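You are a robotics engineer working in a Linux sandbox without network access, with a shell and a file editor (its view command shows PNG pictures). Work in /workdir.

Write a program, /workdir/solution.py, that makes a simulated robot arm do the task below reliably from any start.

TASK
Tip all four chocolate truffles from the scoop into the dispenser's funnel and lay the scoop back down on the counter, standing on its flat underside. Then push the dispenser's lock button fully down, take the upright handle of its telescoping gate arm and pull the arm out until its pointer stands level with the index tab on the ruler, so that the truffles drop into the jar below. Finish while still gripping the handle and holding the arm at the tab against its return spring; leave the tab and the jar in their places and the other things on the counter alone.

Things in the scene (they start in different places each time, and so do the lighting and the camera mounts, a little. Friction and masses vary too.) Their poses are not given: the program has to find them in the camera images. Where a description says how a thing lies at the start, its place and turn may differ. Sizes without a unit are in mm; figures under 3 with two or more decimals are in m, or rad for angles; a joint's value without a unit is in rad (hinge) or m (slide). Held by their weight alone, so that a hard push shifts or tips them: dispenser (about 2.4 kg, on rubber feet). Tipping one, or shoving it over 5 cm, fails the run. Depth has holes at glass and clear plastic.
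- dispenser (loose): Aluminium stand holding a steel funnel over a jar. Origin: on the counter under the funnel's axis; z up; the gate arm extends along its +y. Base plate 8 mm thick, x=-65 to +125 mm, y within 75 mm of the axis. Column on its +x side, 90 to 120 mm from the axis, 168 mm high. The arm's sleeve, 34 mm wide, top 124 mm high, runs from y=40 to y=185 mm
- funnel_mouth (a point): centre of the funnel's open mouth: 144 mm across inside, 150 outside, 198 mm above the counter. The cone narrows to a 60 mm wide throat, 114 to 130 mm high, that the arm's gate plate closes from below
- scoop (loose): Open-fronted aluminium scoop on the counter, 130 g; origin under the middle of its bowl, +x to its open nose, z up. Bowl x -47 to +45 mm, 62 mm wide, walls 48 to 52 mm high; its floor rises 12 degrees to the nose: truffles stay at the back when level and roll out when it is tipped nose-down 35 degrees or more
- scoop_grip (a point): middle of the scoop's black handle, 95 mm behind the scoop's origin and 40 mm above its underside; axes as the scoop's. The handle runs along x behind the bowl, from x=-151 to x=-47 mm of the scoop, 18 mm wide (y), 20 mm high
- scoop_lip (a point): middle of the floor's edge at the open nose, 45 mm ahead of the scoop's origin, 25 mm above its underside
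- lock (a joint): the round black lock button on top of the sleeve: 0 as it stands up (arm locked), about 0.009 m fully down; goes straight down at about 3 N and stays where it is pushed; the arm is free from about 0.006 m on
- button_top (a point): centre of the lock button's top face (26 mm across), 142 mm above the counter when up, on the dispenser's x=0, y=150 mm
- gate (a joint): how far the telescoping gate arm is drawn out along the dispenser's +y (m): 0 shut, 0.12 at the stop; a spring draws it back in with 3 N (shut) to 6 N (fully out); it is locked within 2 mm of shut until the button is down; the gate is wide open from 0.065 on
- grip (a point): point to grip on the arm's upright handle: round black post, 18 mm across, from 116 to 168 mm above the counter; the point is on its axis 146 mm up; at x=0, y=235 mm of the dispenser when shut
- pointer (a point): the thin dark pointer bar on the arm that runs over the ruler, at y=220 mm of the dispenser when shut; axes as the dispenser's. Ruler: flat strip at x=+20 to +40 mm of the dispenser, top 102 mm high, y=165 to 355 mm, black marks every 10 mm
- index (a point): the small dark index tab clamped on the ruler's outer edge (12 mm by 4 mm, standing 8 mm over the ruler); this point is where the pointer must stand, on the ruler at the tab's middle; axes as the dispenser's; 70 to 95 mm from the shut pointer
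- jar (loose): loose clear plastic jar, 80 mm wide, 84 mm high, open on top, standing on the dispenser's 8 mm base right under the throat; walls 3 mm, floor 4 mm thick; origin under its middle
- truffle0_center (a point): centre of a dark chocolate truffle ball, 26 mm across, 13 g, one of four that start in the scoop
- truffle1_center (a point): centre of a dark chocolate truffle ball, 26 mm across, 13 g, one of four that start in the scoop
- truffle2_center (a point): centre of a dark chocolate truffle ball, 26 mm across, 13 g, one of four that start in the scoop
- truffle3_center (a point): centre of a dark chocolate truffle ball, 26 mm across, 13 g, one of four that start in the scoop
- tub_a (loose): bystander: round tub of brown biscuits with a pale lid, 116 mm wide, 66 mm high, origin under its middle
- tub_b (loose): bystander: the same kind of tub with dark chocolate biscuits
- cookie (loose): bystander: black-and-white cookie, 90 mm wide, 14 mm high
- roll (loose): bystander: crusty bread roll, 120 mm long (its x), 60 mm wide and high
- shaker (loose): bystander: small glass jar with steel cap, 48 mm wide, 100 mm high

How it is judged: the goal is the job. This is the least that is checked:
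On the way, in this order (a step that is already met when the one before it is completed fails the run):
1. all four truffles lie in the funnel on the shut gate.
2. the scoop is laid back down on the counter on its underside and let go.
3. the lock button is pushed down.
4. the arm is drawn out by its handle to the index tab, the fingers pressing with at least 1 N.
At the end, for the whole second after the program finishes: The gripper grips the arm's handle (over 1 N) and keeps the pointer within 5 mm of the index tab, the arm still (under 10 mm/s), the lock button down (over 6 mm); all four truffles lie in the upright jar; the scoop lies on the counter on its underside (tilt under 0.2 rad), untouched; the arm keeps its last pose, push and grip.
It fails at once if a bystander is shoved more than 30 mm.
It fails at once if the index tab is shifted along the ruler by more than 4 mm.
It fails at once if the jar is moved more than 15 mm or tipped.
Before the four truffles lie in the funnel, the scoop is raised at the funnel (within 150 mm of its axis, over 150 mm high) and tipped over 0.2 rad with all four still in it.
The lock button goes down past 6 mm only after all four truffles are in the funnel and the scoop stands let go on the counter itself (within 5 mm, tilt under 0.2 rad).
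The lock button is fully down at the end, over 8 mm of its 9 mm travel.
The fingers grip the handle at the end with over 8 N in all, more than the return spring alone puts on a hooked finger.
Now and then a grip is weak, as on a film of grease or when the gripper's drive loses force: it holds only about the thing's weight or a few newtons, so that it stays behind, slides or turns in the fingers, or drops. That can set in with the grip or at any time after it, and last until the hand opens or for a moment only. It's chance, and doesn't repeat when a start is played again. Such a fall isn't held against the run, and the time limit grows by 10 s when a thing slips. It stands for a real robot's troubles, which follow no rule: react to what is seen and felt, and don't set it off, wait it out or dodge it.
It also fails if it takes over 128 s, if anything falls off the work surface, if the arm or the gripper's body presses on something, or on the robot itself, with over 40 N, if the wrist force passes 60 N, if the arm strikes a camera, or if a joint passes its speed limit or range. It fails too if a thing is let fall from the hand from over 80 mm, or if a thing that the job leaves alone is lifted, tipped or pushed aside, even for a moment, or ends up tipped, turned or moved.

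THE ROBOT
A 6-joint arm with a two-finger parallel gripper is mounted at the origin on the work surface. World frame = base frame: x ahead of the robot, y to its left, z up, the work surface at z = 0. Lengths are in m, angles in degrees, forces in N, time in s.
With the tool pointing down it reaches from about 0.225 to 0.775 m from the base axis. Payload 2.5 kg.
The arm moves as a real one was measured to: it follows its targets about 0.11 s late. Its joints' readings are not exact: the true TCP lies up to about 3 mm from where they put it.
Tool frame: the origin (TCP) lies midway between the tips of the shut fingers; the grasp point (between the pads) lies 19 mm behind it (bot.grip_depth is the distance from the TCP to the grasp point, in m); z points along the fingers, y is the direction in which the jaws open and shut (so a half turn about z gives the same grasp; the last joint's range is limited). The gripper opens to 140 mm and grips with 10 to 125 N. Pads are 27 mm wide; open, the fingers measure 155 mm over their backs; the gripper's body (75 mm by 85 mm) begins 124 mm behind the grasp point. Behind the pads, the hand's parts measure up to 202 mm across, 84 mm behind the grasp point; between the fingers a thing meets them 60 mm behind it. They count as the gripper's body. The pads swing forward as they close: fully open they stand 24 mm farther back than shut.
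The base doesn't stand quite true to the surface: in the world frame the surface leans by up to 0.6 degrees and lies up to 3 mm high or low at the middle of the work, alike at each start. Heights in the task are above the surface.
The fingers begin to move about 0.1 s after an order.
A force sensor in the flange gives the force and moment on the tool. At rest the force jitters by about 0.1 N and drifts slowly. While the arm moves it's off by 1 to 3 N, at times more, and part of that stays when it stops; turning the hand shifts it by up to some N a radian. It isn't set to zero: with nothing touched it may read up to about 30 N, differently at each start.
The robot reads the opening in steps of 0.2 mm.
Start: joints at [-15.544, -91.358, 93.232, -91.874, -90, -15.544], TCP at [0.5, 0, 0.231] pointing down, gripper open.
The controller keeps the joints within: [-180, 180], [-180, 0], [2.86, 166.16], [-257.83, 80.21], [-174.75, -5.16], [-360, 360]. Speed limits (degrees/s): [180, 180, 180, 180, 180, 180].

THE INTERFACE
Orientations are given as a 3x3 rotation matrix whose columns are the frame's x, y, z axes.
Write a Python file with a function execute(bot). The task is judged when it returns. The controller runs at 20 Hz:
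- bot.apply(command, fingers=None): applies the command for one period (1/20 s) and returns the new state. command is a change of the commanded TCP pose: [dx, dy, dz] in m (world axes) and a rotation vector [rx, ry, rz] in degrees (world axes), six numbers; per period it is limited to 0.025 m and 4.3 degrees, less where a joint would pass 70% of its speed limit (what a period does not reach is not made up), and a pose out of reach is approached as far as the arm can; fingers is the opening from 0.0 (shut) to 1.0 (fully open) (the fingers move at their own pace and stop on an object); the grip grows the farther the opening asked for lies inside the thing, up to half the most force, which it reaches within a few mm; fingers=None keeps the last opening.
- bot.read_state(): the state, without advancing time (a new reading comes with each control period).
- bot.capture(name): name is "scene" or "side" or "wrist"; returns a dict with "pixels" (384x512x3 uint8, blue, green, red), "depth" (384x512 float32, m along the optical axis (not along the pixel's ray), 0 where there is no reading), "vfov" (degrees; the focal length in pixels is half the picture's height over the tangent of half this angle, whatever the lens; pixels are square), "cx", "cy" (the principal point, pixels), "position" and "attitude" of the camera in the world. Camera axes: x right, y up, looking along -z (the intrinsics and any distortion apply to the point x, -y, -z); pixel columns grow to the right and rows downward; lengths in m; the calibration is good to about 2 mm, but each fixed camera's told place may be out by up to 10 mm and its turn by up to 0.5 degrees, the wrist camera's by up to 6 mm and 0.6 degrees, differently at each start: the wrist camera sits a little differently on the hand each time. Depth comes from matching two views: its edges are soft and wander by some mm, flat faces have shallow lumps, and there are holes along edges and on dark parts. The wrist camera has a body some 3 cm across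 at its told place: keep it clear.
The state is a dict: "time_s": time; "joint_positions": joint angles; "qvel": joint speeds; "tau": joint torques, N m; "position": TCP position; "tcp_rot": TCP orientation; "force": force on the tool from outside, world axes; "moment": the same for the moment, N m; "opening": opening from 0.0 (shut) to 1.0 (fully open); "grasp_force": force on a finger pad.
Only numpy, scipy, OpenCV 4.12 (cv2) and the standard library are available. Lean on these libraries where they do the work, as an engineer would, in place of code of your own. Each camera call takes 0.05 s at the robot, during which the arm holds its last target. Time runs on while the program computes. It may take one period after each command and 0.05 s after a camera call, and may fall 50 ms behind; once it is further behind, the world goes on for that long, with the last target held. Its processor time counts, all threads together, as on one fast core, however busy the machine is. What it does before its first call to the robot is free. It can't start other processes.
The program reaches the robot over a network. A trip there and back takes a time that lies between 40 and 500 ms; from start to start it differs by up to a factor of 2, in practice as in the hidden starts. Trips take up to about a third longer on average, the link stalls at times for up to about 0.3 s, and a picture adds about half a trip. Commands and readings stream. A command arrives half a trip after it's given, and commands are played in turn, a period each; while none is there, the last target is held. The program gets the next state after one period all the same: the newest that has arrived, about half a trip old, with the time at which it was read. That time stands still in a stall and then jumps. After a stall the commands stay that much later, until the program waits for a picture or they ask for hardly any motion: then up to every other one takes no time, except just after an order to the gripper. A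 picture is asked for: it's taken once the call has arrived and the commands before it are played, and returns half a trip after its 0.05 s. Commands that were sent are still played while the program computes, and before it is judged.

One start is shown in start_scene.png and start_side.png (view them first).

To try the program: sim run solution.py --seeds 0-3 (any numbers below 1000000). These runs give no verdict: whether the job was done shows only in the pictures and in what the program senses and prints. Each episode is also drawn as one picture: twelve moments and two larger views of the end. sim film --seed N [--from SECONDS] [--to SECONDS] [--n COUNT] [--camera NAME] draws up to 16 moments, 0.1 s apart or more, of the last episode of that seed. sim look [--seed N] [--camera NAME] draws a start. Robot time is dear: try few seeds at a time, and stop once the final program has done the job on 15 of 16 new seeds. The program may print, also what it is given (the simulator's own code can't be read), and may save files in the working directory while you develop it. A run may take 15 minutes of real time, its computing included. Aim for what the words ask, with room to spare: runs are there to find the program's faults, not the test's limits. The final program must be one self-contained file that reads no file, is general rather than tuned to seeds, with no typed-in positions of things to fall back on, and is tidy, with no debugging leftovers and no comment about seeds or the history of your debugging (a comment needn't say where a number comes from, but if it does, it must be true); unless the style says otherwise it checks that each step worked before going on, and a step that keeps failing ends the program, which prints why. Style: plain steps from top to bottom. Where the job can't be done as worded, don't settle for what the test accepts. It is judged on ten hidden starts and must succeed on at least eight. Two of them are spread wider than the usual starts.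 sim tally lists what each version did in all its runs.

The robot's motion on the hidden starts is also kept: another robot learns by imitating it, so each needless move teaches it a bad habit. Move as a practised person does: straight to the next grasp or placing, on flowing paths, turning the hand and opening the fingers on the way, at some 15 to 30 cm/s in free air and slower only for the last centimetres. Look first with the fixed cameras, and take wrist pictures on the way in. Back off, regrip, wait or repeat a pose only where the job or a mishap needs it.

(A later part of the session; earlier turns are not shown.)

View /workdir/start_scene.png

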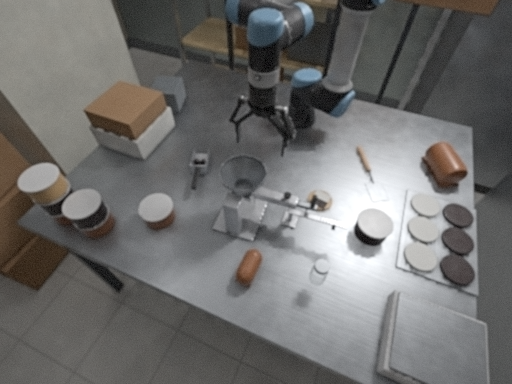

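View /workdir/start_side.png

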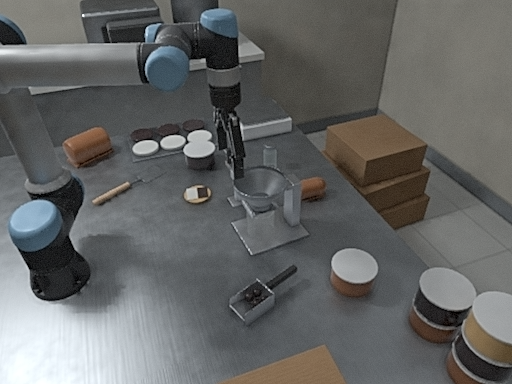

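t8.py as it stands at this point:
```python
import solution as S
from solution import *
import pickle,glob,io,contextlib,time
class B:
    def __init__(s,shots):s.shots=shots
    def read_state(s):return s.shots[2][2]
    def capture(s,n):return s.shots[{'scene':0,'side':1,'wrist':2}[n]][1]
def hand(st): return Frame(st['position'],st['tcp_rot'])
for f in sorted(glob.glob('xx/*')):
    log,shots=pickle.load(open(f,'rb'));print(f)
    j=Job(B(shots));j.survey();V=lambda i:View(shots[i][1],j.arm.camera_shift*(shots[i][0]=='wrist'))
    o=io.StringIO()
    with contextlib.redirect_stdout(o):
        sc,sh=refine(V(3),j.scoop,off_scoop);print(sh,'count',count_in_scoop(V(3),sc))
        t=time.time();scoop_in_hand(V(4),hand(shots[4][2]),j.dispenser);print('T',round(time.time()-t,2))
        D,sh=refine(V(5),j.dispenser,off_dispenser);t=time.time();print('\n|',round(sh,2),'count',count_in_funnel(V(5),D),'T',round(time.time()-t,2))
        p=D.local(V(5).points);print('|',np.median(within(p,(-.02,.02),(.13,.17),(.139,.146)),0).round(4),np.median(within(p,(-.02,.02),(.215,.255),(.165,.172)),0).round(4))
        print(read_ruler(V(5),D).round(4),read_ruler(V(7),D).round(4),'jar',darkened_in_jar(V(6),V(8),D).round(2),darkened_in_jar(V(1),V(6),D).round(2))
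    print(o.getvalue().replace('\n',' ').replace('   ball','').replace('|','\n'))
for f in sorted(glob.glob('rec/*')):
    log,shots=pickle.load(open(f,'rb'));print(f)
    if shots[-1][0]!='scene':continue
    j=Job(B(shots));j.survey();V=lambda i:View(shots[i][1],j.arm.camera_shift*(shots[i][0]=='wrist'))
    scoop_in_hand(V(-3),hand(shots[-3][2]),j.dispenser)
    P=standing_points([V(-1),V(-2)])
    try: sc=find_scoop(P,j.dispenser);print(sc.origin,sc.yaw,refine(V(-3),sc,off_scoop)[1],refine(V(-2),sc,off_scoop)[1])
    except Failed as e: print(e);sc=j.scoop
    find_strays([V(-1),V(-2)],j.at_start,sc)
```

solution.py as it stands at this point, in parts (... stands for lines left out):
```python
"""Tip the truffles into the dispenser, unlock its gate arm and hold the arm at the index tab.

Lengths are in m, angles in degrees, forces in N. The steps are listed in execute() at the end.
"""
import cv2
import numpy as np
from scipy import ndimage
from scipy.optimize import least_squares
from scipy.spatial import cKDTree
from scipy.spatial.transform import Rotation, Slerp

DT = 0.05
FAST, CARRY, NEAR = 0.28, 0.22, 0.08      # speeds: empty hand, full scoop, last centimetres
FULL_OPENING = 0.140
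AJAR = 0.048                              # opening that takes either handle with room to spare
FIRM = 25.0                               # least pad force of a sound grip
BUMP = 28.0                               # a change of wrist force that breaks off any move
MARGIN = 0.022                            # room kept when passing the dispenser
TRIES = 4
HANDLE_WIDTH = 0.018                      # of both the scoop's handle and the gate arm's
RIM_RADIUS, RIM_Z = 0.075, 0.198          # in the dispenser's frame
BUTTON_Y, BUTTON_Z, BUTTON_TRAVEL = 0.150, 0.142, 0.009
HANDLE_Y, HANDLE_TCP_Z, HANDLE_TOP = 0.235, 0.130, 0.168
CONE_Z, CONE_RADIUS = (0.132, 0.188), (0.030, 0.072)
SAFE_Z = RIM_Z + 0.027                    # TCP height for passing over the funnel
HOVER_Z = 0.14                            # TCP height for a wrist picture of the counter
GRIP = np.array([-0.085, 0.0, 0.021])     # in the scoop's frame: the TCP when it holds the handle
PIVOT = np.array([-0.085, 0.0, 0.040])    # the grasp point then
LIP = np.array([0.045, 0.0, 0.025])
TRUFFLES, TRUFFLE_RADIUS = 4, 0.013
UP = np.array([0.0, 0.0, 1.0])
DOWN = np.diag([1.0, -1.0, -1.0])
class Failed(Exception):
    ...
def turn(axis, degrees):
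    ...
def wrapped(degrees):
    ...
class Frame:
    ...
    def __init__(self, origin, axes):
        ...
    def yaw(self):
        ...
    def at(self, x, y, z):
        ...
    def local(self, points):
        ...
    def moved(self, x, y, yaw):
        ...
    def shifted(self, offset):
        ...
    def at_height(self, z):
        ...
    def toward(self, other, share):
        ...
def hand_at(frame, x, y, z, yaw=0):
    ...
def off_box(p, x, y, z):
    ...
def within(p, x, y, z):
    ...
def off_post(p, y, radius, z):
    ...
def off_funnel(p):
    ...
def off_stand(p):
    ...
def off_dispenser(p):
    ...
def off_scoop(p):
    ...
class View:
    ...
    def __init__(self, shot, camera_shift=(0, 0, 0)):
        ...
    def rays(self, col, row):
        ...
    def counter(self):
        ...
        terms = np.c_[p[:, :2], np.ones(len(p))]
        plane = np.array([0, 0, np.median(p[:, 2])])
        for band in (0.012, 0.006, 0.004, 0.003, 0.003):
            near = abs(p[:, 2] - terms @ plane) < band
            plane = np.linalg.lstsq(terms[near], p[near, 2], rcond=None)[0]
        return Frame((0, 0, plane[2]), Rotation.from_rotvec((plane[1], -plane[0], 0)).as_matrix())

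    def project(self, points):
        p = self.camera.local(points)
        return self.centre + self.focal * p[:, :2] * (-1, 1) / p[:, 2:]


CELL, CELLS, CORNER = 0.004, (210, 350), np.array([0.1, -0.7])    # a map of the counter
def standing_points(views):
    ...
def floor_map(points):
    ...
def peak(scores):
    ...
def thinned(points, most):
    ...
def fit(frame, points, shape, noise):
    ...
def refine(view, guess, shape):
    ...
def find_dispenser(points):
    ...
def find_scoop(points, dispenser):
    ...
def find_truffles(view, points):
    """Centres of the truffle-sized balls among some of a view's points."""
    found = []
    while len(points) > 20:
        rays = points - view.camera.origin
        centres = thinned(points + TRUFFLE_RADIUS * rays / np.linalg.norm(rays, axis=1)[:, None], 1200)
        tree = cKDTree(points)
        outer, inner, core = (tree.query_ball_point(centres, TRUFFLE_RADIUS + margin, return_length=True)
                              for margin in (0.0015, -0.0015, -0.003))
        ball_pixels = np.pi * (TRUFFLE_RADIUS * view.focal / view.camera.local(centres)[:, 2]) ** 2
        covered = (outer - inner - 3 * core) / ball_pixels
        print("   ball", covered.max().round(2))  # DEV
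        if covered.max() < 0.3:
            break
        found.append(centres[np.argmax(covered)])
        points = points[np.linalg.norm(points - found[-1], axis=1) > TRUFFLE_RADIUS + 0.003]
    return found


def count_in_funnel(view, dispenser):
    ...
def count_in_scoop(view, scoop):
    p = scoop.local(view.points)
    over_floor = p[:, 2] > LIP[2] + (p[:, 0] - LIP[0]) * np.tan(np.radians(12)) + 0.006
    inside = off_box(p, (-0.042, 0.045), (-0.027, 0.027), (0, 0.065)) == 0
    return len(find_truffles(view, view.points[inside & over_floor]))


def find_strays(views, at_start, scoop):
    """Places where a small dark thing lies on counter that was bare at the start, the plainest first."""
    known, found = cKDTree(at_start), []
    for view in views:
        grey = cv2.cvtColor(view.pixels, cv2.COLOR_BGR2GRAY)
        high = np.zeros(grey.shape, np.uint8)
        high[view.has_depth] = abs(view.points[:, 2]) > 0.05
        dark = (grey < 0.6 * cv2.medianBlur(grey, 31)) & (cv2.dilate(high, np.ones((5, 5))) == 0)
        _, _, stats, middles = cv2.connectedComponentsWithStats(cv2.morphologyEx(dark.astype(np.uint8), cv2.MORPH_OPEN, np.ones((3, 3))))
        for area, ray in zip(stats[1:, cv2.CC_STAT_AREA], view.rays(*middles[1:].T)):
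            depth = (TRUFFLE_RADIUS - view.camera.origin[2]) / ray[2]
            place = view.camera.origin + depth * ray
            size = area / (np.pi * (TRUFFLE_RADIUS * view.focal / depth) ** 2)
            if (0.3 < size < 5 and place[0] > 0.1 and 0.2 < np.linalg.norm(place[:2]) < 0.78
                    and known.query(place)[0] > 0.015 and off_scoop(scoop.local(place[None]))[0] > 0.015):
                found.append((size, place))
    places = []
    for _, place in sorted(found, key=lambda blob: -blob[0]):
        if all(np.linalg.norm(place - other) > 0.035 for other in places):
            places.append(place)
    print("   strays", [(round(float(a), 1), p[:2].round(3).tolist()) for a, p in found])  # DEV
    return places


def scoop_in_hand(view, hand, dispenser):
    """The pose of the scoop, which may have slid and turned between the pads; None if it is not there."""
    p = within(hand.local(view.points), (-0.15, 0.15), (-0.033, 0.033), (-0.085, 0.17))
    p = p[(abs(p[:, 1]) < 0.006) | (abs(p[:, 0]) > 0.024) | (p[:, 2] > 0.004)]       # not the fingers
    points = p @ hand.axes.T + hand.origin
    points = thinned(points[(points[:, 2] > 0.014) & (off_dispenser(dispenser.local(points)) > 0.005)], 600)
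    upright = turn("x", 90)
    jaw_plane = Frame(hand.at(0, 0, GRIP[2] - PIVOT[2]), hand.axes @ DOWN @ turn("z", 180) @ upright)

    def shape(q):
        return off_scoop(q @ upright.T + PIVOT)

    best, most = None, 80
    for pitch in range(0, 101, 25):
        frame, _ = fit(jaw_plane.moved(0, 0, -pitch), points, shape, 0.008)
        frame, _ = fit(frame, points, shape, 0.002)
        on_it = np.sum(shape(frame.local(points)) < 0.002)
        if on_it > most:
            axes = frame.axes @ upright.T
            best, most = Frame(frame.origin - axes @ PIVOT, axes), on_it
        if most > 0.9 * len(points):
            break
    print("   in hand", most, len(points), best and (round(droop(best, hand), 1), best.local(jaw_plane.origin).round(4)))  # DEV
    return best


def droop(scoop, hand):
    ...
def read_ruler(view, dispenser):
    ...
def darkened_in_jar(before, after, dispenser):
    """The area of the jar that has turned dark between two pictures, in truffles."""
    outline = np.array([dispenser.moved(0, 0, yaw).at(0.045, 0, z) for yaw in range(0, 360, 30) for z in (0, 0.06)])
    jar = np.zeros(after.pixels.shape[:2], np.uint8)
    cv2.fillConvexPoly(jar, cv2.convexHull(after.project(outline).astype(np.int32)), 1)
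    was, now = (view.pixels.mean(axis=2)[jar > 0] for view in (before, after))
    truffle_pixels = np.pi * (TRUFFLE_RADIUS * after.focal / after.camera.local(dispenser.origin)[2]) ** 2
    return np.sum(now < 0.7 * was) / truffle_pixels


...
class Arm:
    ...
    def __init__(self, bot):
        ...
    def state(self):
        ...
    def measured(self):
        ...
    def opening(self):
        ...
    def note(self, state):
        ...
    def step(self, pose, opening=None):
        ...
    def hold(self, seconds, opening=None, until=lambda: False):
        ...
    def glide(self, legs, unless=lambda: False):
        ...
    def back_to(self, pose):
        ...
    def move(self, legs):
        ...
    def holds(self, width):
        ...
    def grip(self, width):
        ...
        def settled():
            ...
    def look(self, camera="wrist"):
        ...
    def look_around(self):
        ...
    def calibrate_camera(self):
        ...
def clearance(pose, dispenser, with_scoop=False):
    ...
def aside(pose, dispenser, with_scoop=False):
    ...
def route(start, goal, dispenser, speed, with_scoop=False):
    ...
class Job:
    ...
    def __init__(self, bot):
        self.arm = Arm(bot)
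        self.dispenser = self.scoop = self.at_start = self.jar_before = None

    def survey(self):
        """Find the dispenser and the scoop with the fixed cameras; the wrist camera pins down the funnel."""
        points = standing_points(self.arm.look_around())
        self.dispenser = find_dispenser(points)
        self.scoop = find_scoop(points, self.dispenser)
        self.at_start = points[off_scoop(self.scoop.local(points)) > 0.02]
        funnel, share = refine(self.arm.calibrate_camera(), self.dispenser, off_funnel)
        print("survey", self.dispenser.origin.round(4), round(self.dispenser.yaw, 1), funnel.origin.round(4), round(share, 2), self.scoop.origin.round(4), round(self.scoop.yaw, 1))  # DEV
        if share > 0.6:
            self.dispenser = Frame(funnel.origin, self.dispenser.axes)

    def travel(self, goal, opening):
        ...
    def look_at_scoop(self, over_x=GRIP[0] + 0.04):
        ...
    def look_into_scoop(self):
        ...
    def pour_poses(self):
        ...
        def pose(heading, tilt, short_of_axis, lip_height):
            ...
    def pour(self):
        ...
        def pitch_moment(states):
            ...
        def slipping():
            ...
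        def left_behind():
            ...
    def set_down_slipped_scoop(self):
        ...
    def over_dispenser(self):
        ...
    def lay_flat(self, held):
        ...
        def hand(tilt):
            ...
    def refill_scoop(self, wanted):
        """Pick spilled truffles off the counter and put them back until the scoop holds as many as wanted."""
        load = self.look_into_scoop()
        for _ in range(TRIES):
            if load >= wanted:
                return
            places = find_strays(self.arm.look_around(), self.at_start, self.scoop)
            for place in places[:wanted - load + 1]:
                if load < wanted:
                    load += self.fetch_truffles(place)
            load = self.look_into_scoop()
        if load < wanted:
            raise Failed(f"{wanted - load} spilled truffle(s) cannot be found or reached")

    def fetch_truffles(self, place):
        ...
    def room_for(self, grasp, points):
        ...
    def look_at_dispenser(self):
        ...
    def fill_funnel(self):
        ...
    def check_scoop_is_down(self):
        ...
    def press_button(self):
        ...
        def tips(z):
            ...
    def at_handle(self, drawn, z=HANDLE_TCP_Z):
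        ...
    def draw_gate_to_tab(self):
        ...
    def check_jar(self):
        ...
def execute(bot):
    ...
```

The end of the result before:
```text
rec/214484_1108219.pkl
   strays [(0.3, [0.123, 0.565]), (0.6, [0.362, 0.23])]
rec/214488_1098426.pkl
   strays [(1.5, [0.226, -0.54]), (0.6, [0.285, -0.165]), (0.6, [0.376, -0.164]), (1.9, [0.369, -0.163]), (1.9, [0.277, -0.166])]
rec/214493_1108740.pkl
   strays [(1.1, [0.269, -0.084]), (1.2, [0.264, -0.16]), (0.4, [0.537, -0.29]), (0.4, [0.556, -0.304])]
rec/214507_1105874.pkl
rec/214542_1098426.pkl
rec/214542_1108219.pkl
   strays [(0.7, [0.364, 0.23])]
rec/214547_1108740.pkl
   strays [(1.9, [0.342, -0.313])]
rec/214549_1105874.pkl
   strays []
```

```bash
cd /workdir; cat > t9.py <<'E'
from solution import *
import pickle
rows=[]
for f in ['214542_1108219','214547_1108740']:
    log,shots=pickle.load(open(f'rec/{f}.pkl','rb'));row=[]
    for i in (-2,-1):
        view=View(shots[i][1])
        grey = cv2.cvtColor(view.pixels, cv2.COLOR_BGR2GRAY)
        high = np.zeros(grey.shape, np.uint8)
        high[view.has_depth] = abs(view.points[:, 2]) > 0.05
        im=view.pixels.copy();im[grey < 0.6 * cv2.medianBlur(grey, 31)]=(0,0,255);im[high>0,0]=255;im[~view.has_depth,1]=255
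        row.append(cv2.resize(im[60:,50:400],None,fx=2.4,fy=2.4,interpolation=0))
    rows.append(np.hstack(row))
cv2.imwrite('m.png',np.vstack(rows))
E
python3 t9.py
```

View /workdir/m.png

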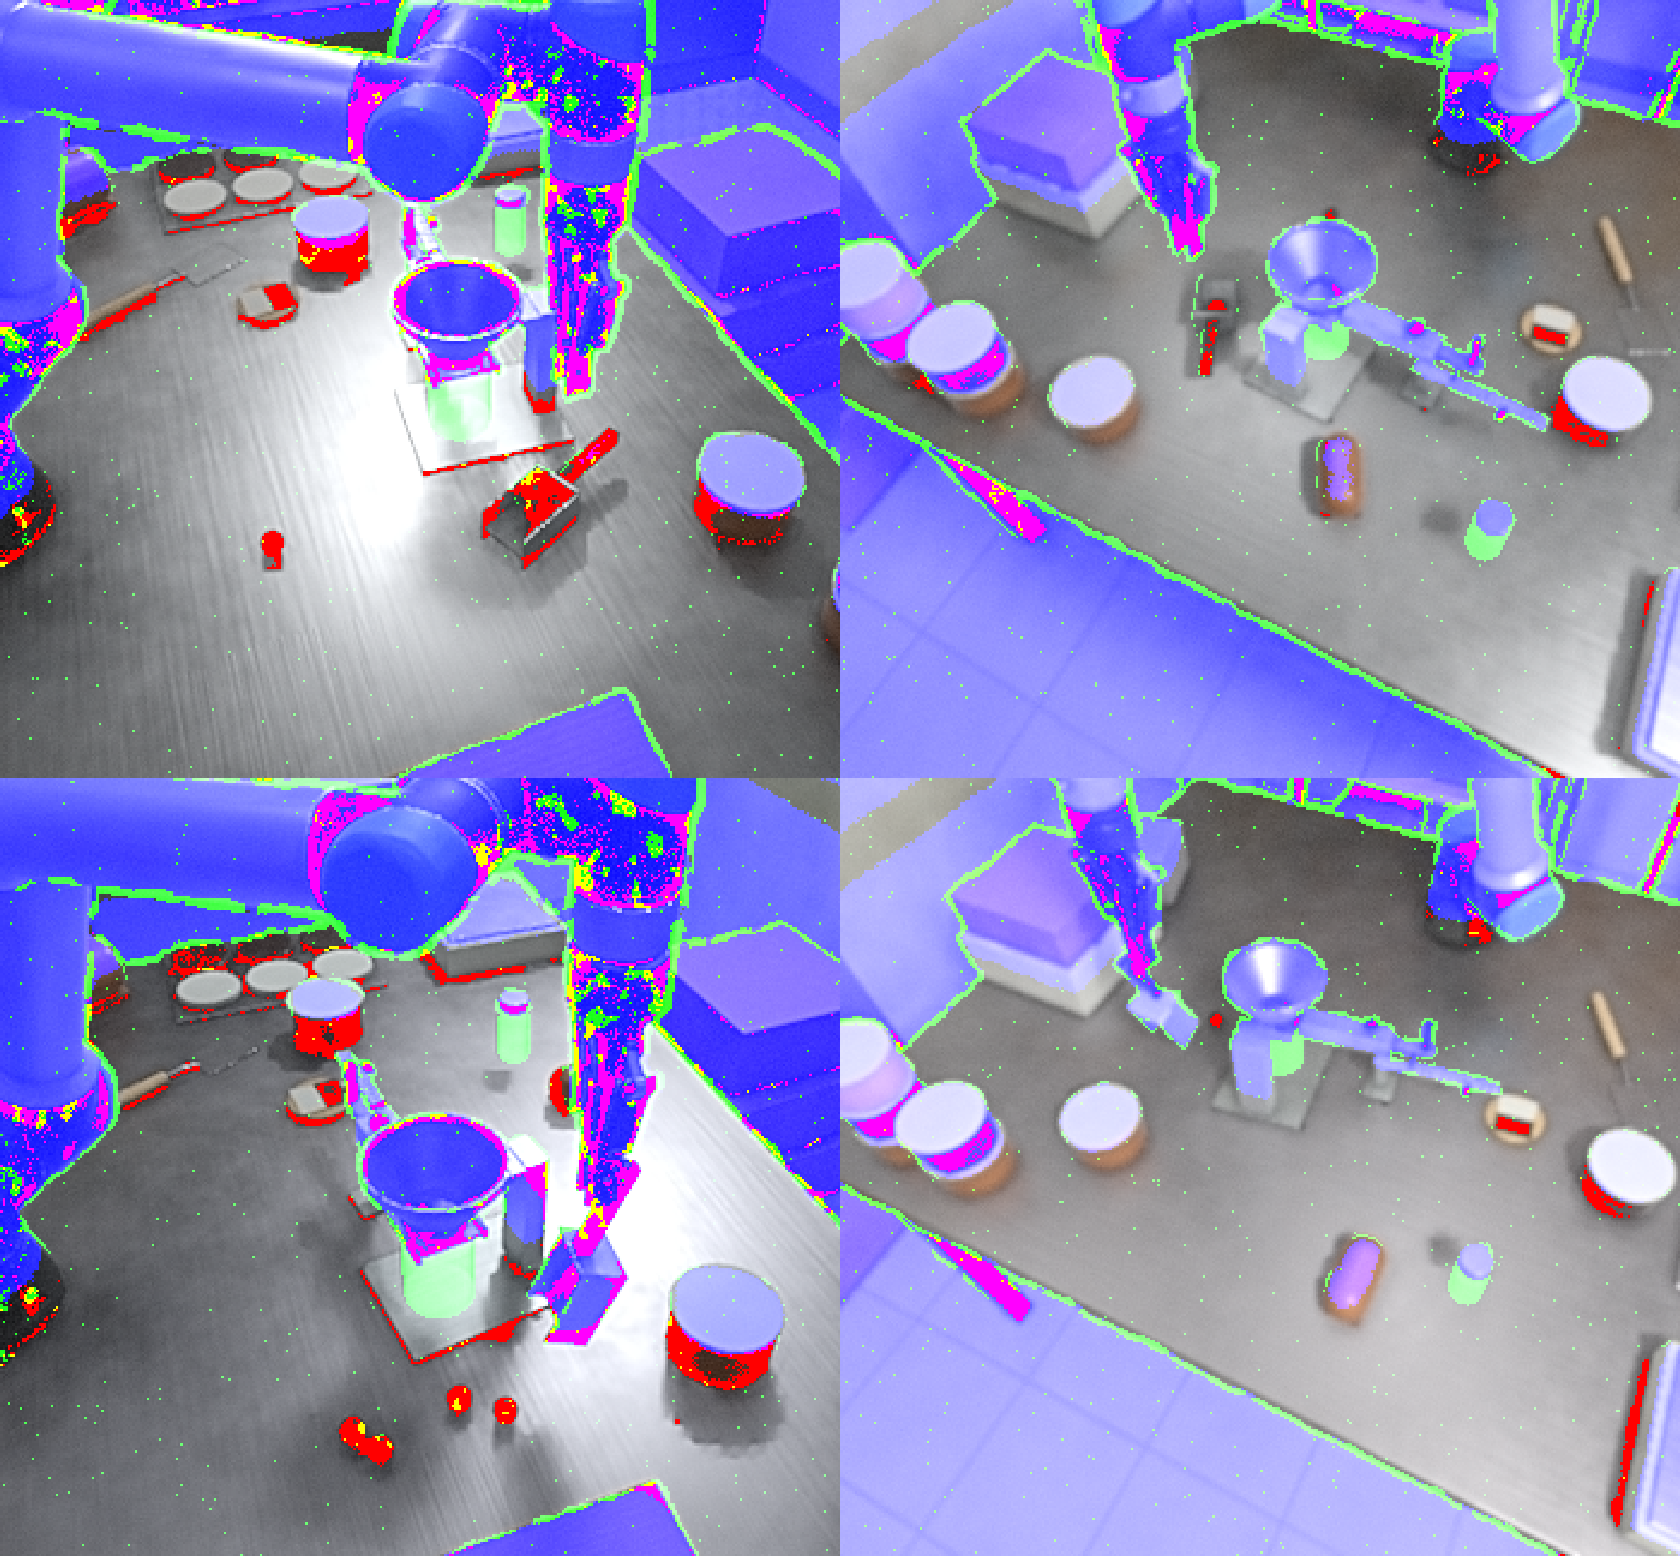

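```bash
cd /workdir; python3 - <<'E'
s=open('solution.py').read()
a=s.index('def find_strays');b=s.index('def scoop_in_hand')
s=s[:a]+'''def dark_spots(views, scoop):
    """Places within reach where something small and dark lies on the counter, outside the scoop."""
    places = []
    for view in views:
        grey = cv2.cvtColor(view.pixels, cv2.COLOR_BGR2GRAY)
        high = np.zeros(grey.shape, np.uint8)
        high[view.has_depth] = abs(view.points[:, 2]) > 0.05
        dark = (grey < 0.6 * cv2.medianBlur(grey, 31)) & (cv2.dilate(high, np.ones((5, 5))) == 0)
        dark = cv2.morphologyEx(dark.astype(np.uint8), cv2.MORPH_OPEN, np.ones((3, 3)))
        _, _, stats, middles = cv2.connectedComponentsWithStats(dark)
        for area, ray in zip(stats[1:, cv2.CC_STAT_AREA], view.rays(*middles[1:].T)):
            depth = (TRUFFLE_RADIUS - view.camera.origin[2]) / ray[2]
            place = view.camera.origin + depth * ray
            in_reach = place[0] > 0.1 and 0.2 < np.linalg.norm(place[:2]) < 0.78
            if in_reach and 0.4 < area / view.truffle_pixels(place) < 6 and off_scoop(scoop.local(place[None]))[0] > 0.025:
                places.append(place)
    return places


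'''+s[b:]
s=s.replace('''    def project(self, points):''','''    def truffle_pixels(self, places):
        """The area that a truffle covers in the picture at a place."""
        return np.pi * (TRUFFLE_RADIUS * self.focal / self.camera.local(places)[..., 2]) ** 2

    def project(self, points):''')
s=s.replace('''        ball_pixels = np.pi * (TRUFFLE_RADIUS * view.focal / view.camera.local(centres)[:, 2]) ** 2
        covered = (outer - inner - 3 * core) / ball_pixels
''','''        covered = (outer - inner - 3 * core) / view.truffle_pixels(centres)
''')
s=s.replace('''    truffle_pixels = np.pi * (TRUFFLE_RADIUS * after.focal / after.camera.local(dispenser.origin)[2]) ** 2
    return np.sum(now < 0.7 * was) / truffle_pixels
''','''    return np.sum(now < 0.7 * was) / after.truffle_pixels(dispenser.origin)
''')
s=s.replace("from scipy import ndimage\n","")
s=s.replace("self.at_start = self.jar_before","self.spots_at_start = self.jar_before")
s=s.replace("""        points = standing_points(self.arm.look_around())
""","""        views = self.arm.look_around()
        points = standing_points(views)
""").replace("self.at_start = points[off_scoop(self.scoop.local(points)) > 0.02]","self.spots_at_start = dark_spots(views, self.scoop)")
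s=s.replace('''            places = find_strays(self.arm.look_around(), self.at_start, self.scoop)
            for place in places[:wanted - load + 1]:
                if load < wanted:
                    load += self.fetch_truffles(place)
''','''            seen = list(self.spots_at_start)
            spots = dark_spots(self.arm.look_around(), self.scoop)
            print("   spots", [p[:2].round(3).tolist() for p in spots if all(np.linalg.norm(p - o) > 0.035 for o in seen)])  # DEV
            for spot in sorted(spots, key=lambda spot: np.linalg.norm(spot - self.scoop.at(*LIP))):
                if load < wanted and all(np.linalg.norm(spot - other) > 0.035 for other in seen):
                    seen.append(spot)
                    load += self.fetch_truffles(spot)
''')
open('solution.py','w').write(s)
E
sed -i 's/find_strays(\[V(-1),V(-2)\],j.at_start,sc)/print("strays",[p[:2].round(3).tolist() for p in dark_spots([V(-1),V(-2)],sc) if all(np.linalg.norm(p-o)>0.035 for o in j.spots_at_start)])/' t8.py; python3 t8.py 2>&1 | grep "rec\|strays\|Err"
mkdir -p inj1; mv rec/* inj1/
mkinj(){ cat solution.py rec.txt inj.txt | sed "s/__CASES__/$1/" > dev.py; }
mkinj "{1108219:('up',0.12,999,18.3,0),1108740:('up',0.15,3,18.2,0),1105874:('down',0.2,3,18.2,0),1098426:('grip',0,999,17.9,1)}"
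sim run dev.py --seeds 2-5 | grep -v "ball"
```

```text
rec/214484_1108219.pkl
strays [[0.114, 0.573], [0.311, 0.647], [0.362, 0.23]]
rec/214488_1098426.pkl
strays [[0.226, -0.54], [0.285, -0.165], [0.376, -0.164], [0.369, -0.163], [0.277, -0.166]]
rec/214493_1108740.pkl
strays [[0.384, 0.636], [0.269, -0.084], [0.264, -0.16], [0.49, -0.239]]
rec/214507_1105874.pkl
rec/214542_1098426.pkl
rec/214542_1108219.pkl
strays [[0.123, 0.577], [0.118, 0.579], [0.493, 0.341], [0.364, 0.23], [0.301, -0.152]]
rec/214547_1108740.pkl
strays [[0.73, 0.123], [0.396, 0.175], [0.505, -0.237], [0.342, -0.313]]
rec/214549_1105874.pkl
strays []
seed 2: ran (16.3 s, 0.62 s of it while the program computed)
  peaks (forces smoothed over 0.04 s; joint_speed as a share of its limit): {'wrist_N': 3.33, 'joint_speed': 0.26}
  printed:
    survey [ 0.5495 -0.0322  0.    ] -1.8 [ 0.5464 -0.0421  0.0029] 0.98 [ 0.5204 -0.1981  0.    ] -178.7
    CASE ('up', 0.12, 999, 18.3, 0)
    scoop [ 0.5155 -0.2069  0.0012] -179.2 0.98 4
    INJECT 6.2
    The grip on the scoop gave; setting it down.
       at 6.55 [ 0.603 -0.213  0.119] [62.9, 62.9, 62.9, 62.9, 62.9, 20.4]
       in hand 405 604 (np.float64(59.8), array([-0.1856,  0.    ,  0.0813]))
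    scoop [ 0.5326 -0.2463  0.0007] 178.7 0.85 1
    Stopped: the scoop does not stand on its underside.
    REC rec/215082_1108219.pkl
seed 3: ran (45.9 s, 1.52 s of it while the program computed)
  peaks (forces smoothed over 0.04 s; joint_speed as a share of its limit): {'wrist_N': 11.43, 'joint_speed': 0.35}
  printed:
    survey [ 0.4683 -0.1502  0.    ] 7.4 [ 0.4642 -0.1502 -0.0007] 0.95 [ 0.4666 -0.3032  0.    ] -179.6
    CASE ('up', 0.15, 3, 18.2, 0)
    scoop [ 0.4641 -0.3029 -0.0012] -179.7 0.98 2
    INJECT 7.0167
    The grip on the scoop gave; setting it down.
       at 7.4167 [ 0.554 -0.308  0.153] [63.0, 63.0, 63.0, 63.0, 63.0, 3.2]
       in hand 300 651 (np.float64(45.4), array([-0.1064,  0.    ,  0.0555]))
    scoop [ 0.4647 -0.3276 -0.0018] 179.9 0.98 0
       spots [[0.105, -0.292], [0.146, -0.328]]
       fetch [ 0.146 -0.328  0.013] 1 0
       fetch [ 0.105 -0.292  0.013] 2 1
       fetch [ 0.105 -0.292  0.013] 1 0
    scoop [ 0.4651 -0.3273 -0.0018] -179.5 0.99 1
       spots [[0.105, -0.292]]
       fetch [ 0.105 -0.292  0.013] 1 0
    scoop [ 0.4652 -0.3275 -0.0018] -179.7 0.98 1
       spots [[0.105, -0.292]]
       fetch [ 0.105 -0.292  0.013] 1 0
    scoop [ 0.4649 -0.3278 -0.0018] -179.7 0.99 1
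       spots [[0.105, -0.293]]
       fetch [ 0.105 -0.293  0.013] 1 0
    scoop [ 0.465  -0.3272 -0.0018] -179.8 0.98 1
    Stopped: 3 spilled truffle(s) cannot be found or reached.
    REC rec/215135_1108740.pkl
seed 4: ran (15.97 s, 0.77 s of it while the program computed)
  peaks (forces smoothed over 0.04 s; joint_speed as a share of its limit): {'wrist_N': 3.25, 'joint_speed': 0.48}
  printed:
    survey [0.491  0.0121 0.    ] -3.7 [0.4944 0.0146 0.0019] 0.98 [ 0.4873 -0.1733  0.    ] 178.4
    CASE ('down', 0.2, 3, 18.2, 0)
    scoop [ 4.925e-01 -1.695e-01  3.000e-04] 177.8 0.98 4
       in hand 621 654 (np.float64(3.3), array([-0.0844, -0.    ,  0.0347]))
    INJECT 10.9667
    The grip on the scoop gave; setting it down.
       at 11.3667 [ 0.591 -0.152  0.205] [63.0, 63.0, 63.0, 63.0, 63.0, 9.0]
       in hand 516 704 (np.float64(71.9), array([-0.06  , -0.    ,  0.0357]))
    Stopped: the scoop is not to be seen standing on the counter.
    REC rec/215083_1105874.pkl
seed 5: ran (43.43 s, 2.17 s of it while the program computed)
  peaks (forces smoothed over 0.04 s; joint_speed as a share of its limit): {'wrist_N': 2.5, 'joint_speed': 0.31}
  printed:
    survey [0.4929 0.0093 0.    ] 0.0 [0.4927 0.0118 0.0021] 0.98 [ 0.4875 -0.1597  0.    ] -176.3
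    CASE ('grip', 0, 999, 17.9, 1)
    scoop [ 0.4892 -0.1585  0.0008] -177.1 0.98 4
    INJECT 4.3083
    The grip on the scoop gave; setting it down.
       at 5.6083 [ 0.574 -0.154  0.031] [61.0, 61.0, 61.0, 61.0, 61.0, 61.0]
       in hand 580 655 (np.float64(17.5), array([-0.085 ,  0.    ,  0.0409]))
    scoop [ 0.4885 -0.1581  0.0008] -177.7 0.97 0
       spots [[0.407, -0.168], [0.418, 0.638], [0.395, -0.165], [0.296, -0.172]]
       fetch [ 0.407 -0.168  0.013] 2 0
       fetch [ 0.296 -0.172  0.013] 2 0
       fetch [0.418 0.638 0.013] 14 0
    scoop [ 0.4887 -0.158   0.0008] -177.9 0.98 0
       spots [[0.406, -0.162], [0.395, -0.163], [0.296, -0.172]]
       fetch [ 0.406 -0.162  0.013] 2 0
       fetch [ 0.296 -0.172  0.013] 2 0
    scoop [ 0.489  -0.1585  0.0008] -177.4 0.98 0
       spots [[0.306, -0.168], [0.408, -0.168], [0.395, -0.163], [0.296, -0.172]]
       fetch [ 0.408 -0.168  0.013] 2 0
       fetch [ 0.306 -0.168  0.013] 2 0
    scoop [ 0.489  -0.1589  0.0008] -177.5 0.98 0
       spots [[0.307, -0.171], [0.408, -0.169], [0.42, 0.638], [0.394, -0.163], [0.296, -0.173]]
       fetch [ 0.408 -0.169  0.013] 2 0
       fetch [ 0.307 -0.171  0.013] 2 0
       fetch [0.42  0.638 0.013] 15 0
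    scoop [ 0.4892 -0.1585  0.0008] -177.5 0.97 0
    Stopped: 4 spilled truffle(s) cannot be found or reached.
    REC rec/215127_1098426.pkl
seed 2 drawn, picture: /workdir/pics/film_30_2.png
seed 3 drawn, picture: /workdir/pics/film_30_3.png
seed 4 drawn, picture: /workdir/pics/film_30_4.png
seed 5 drawn, picture: /workdir/pics/film_30_5.png
4 run
```

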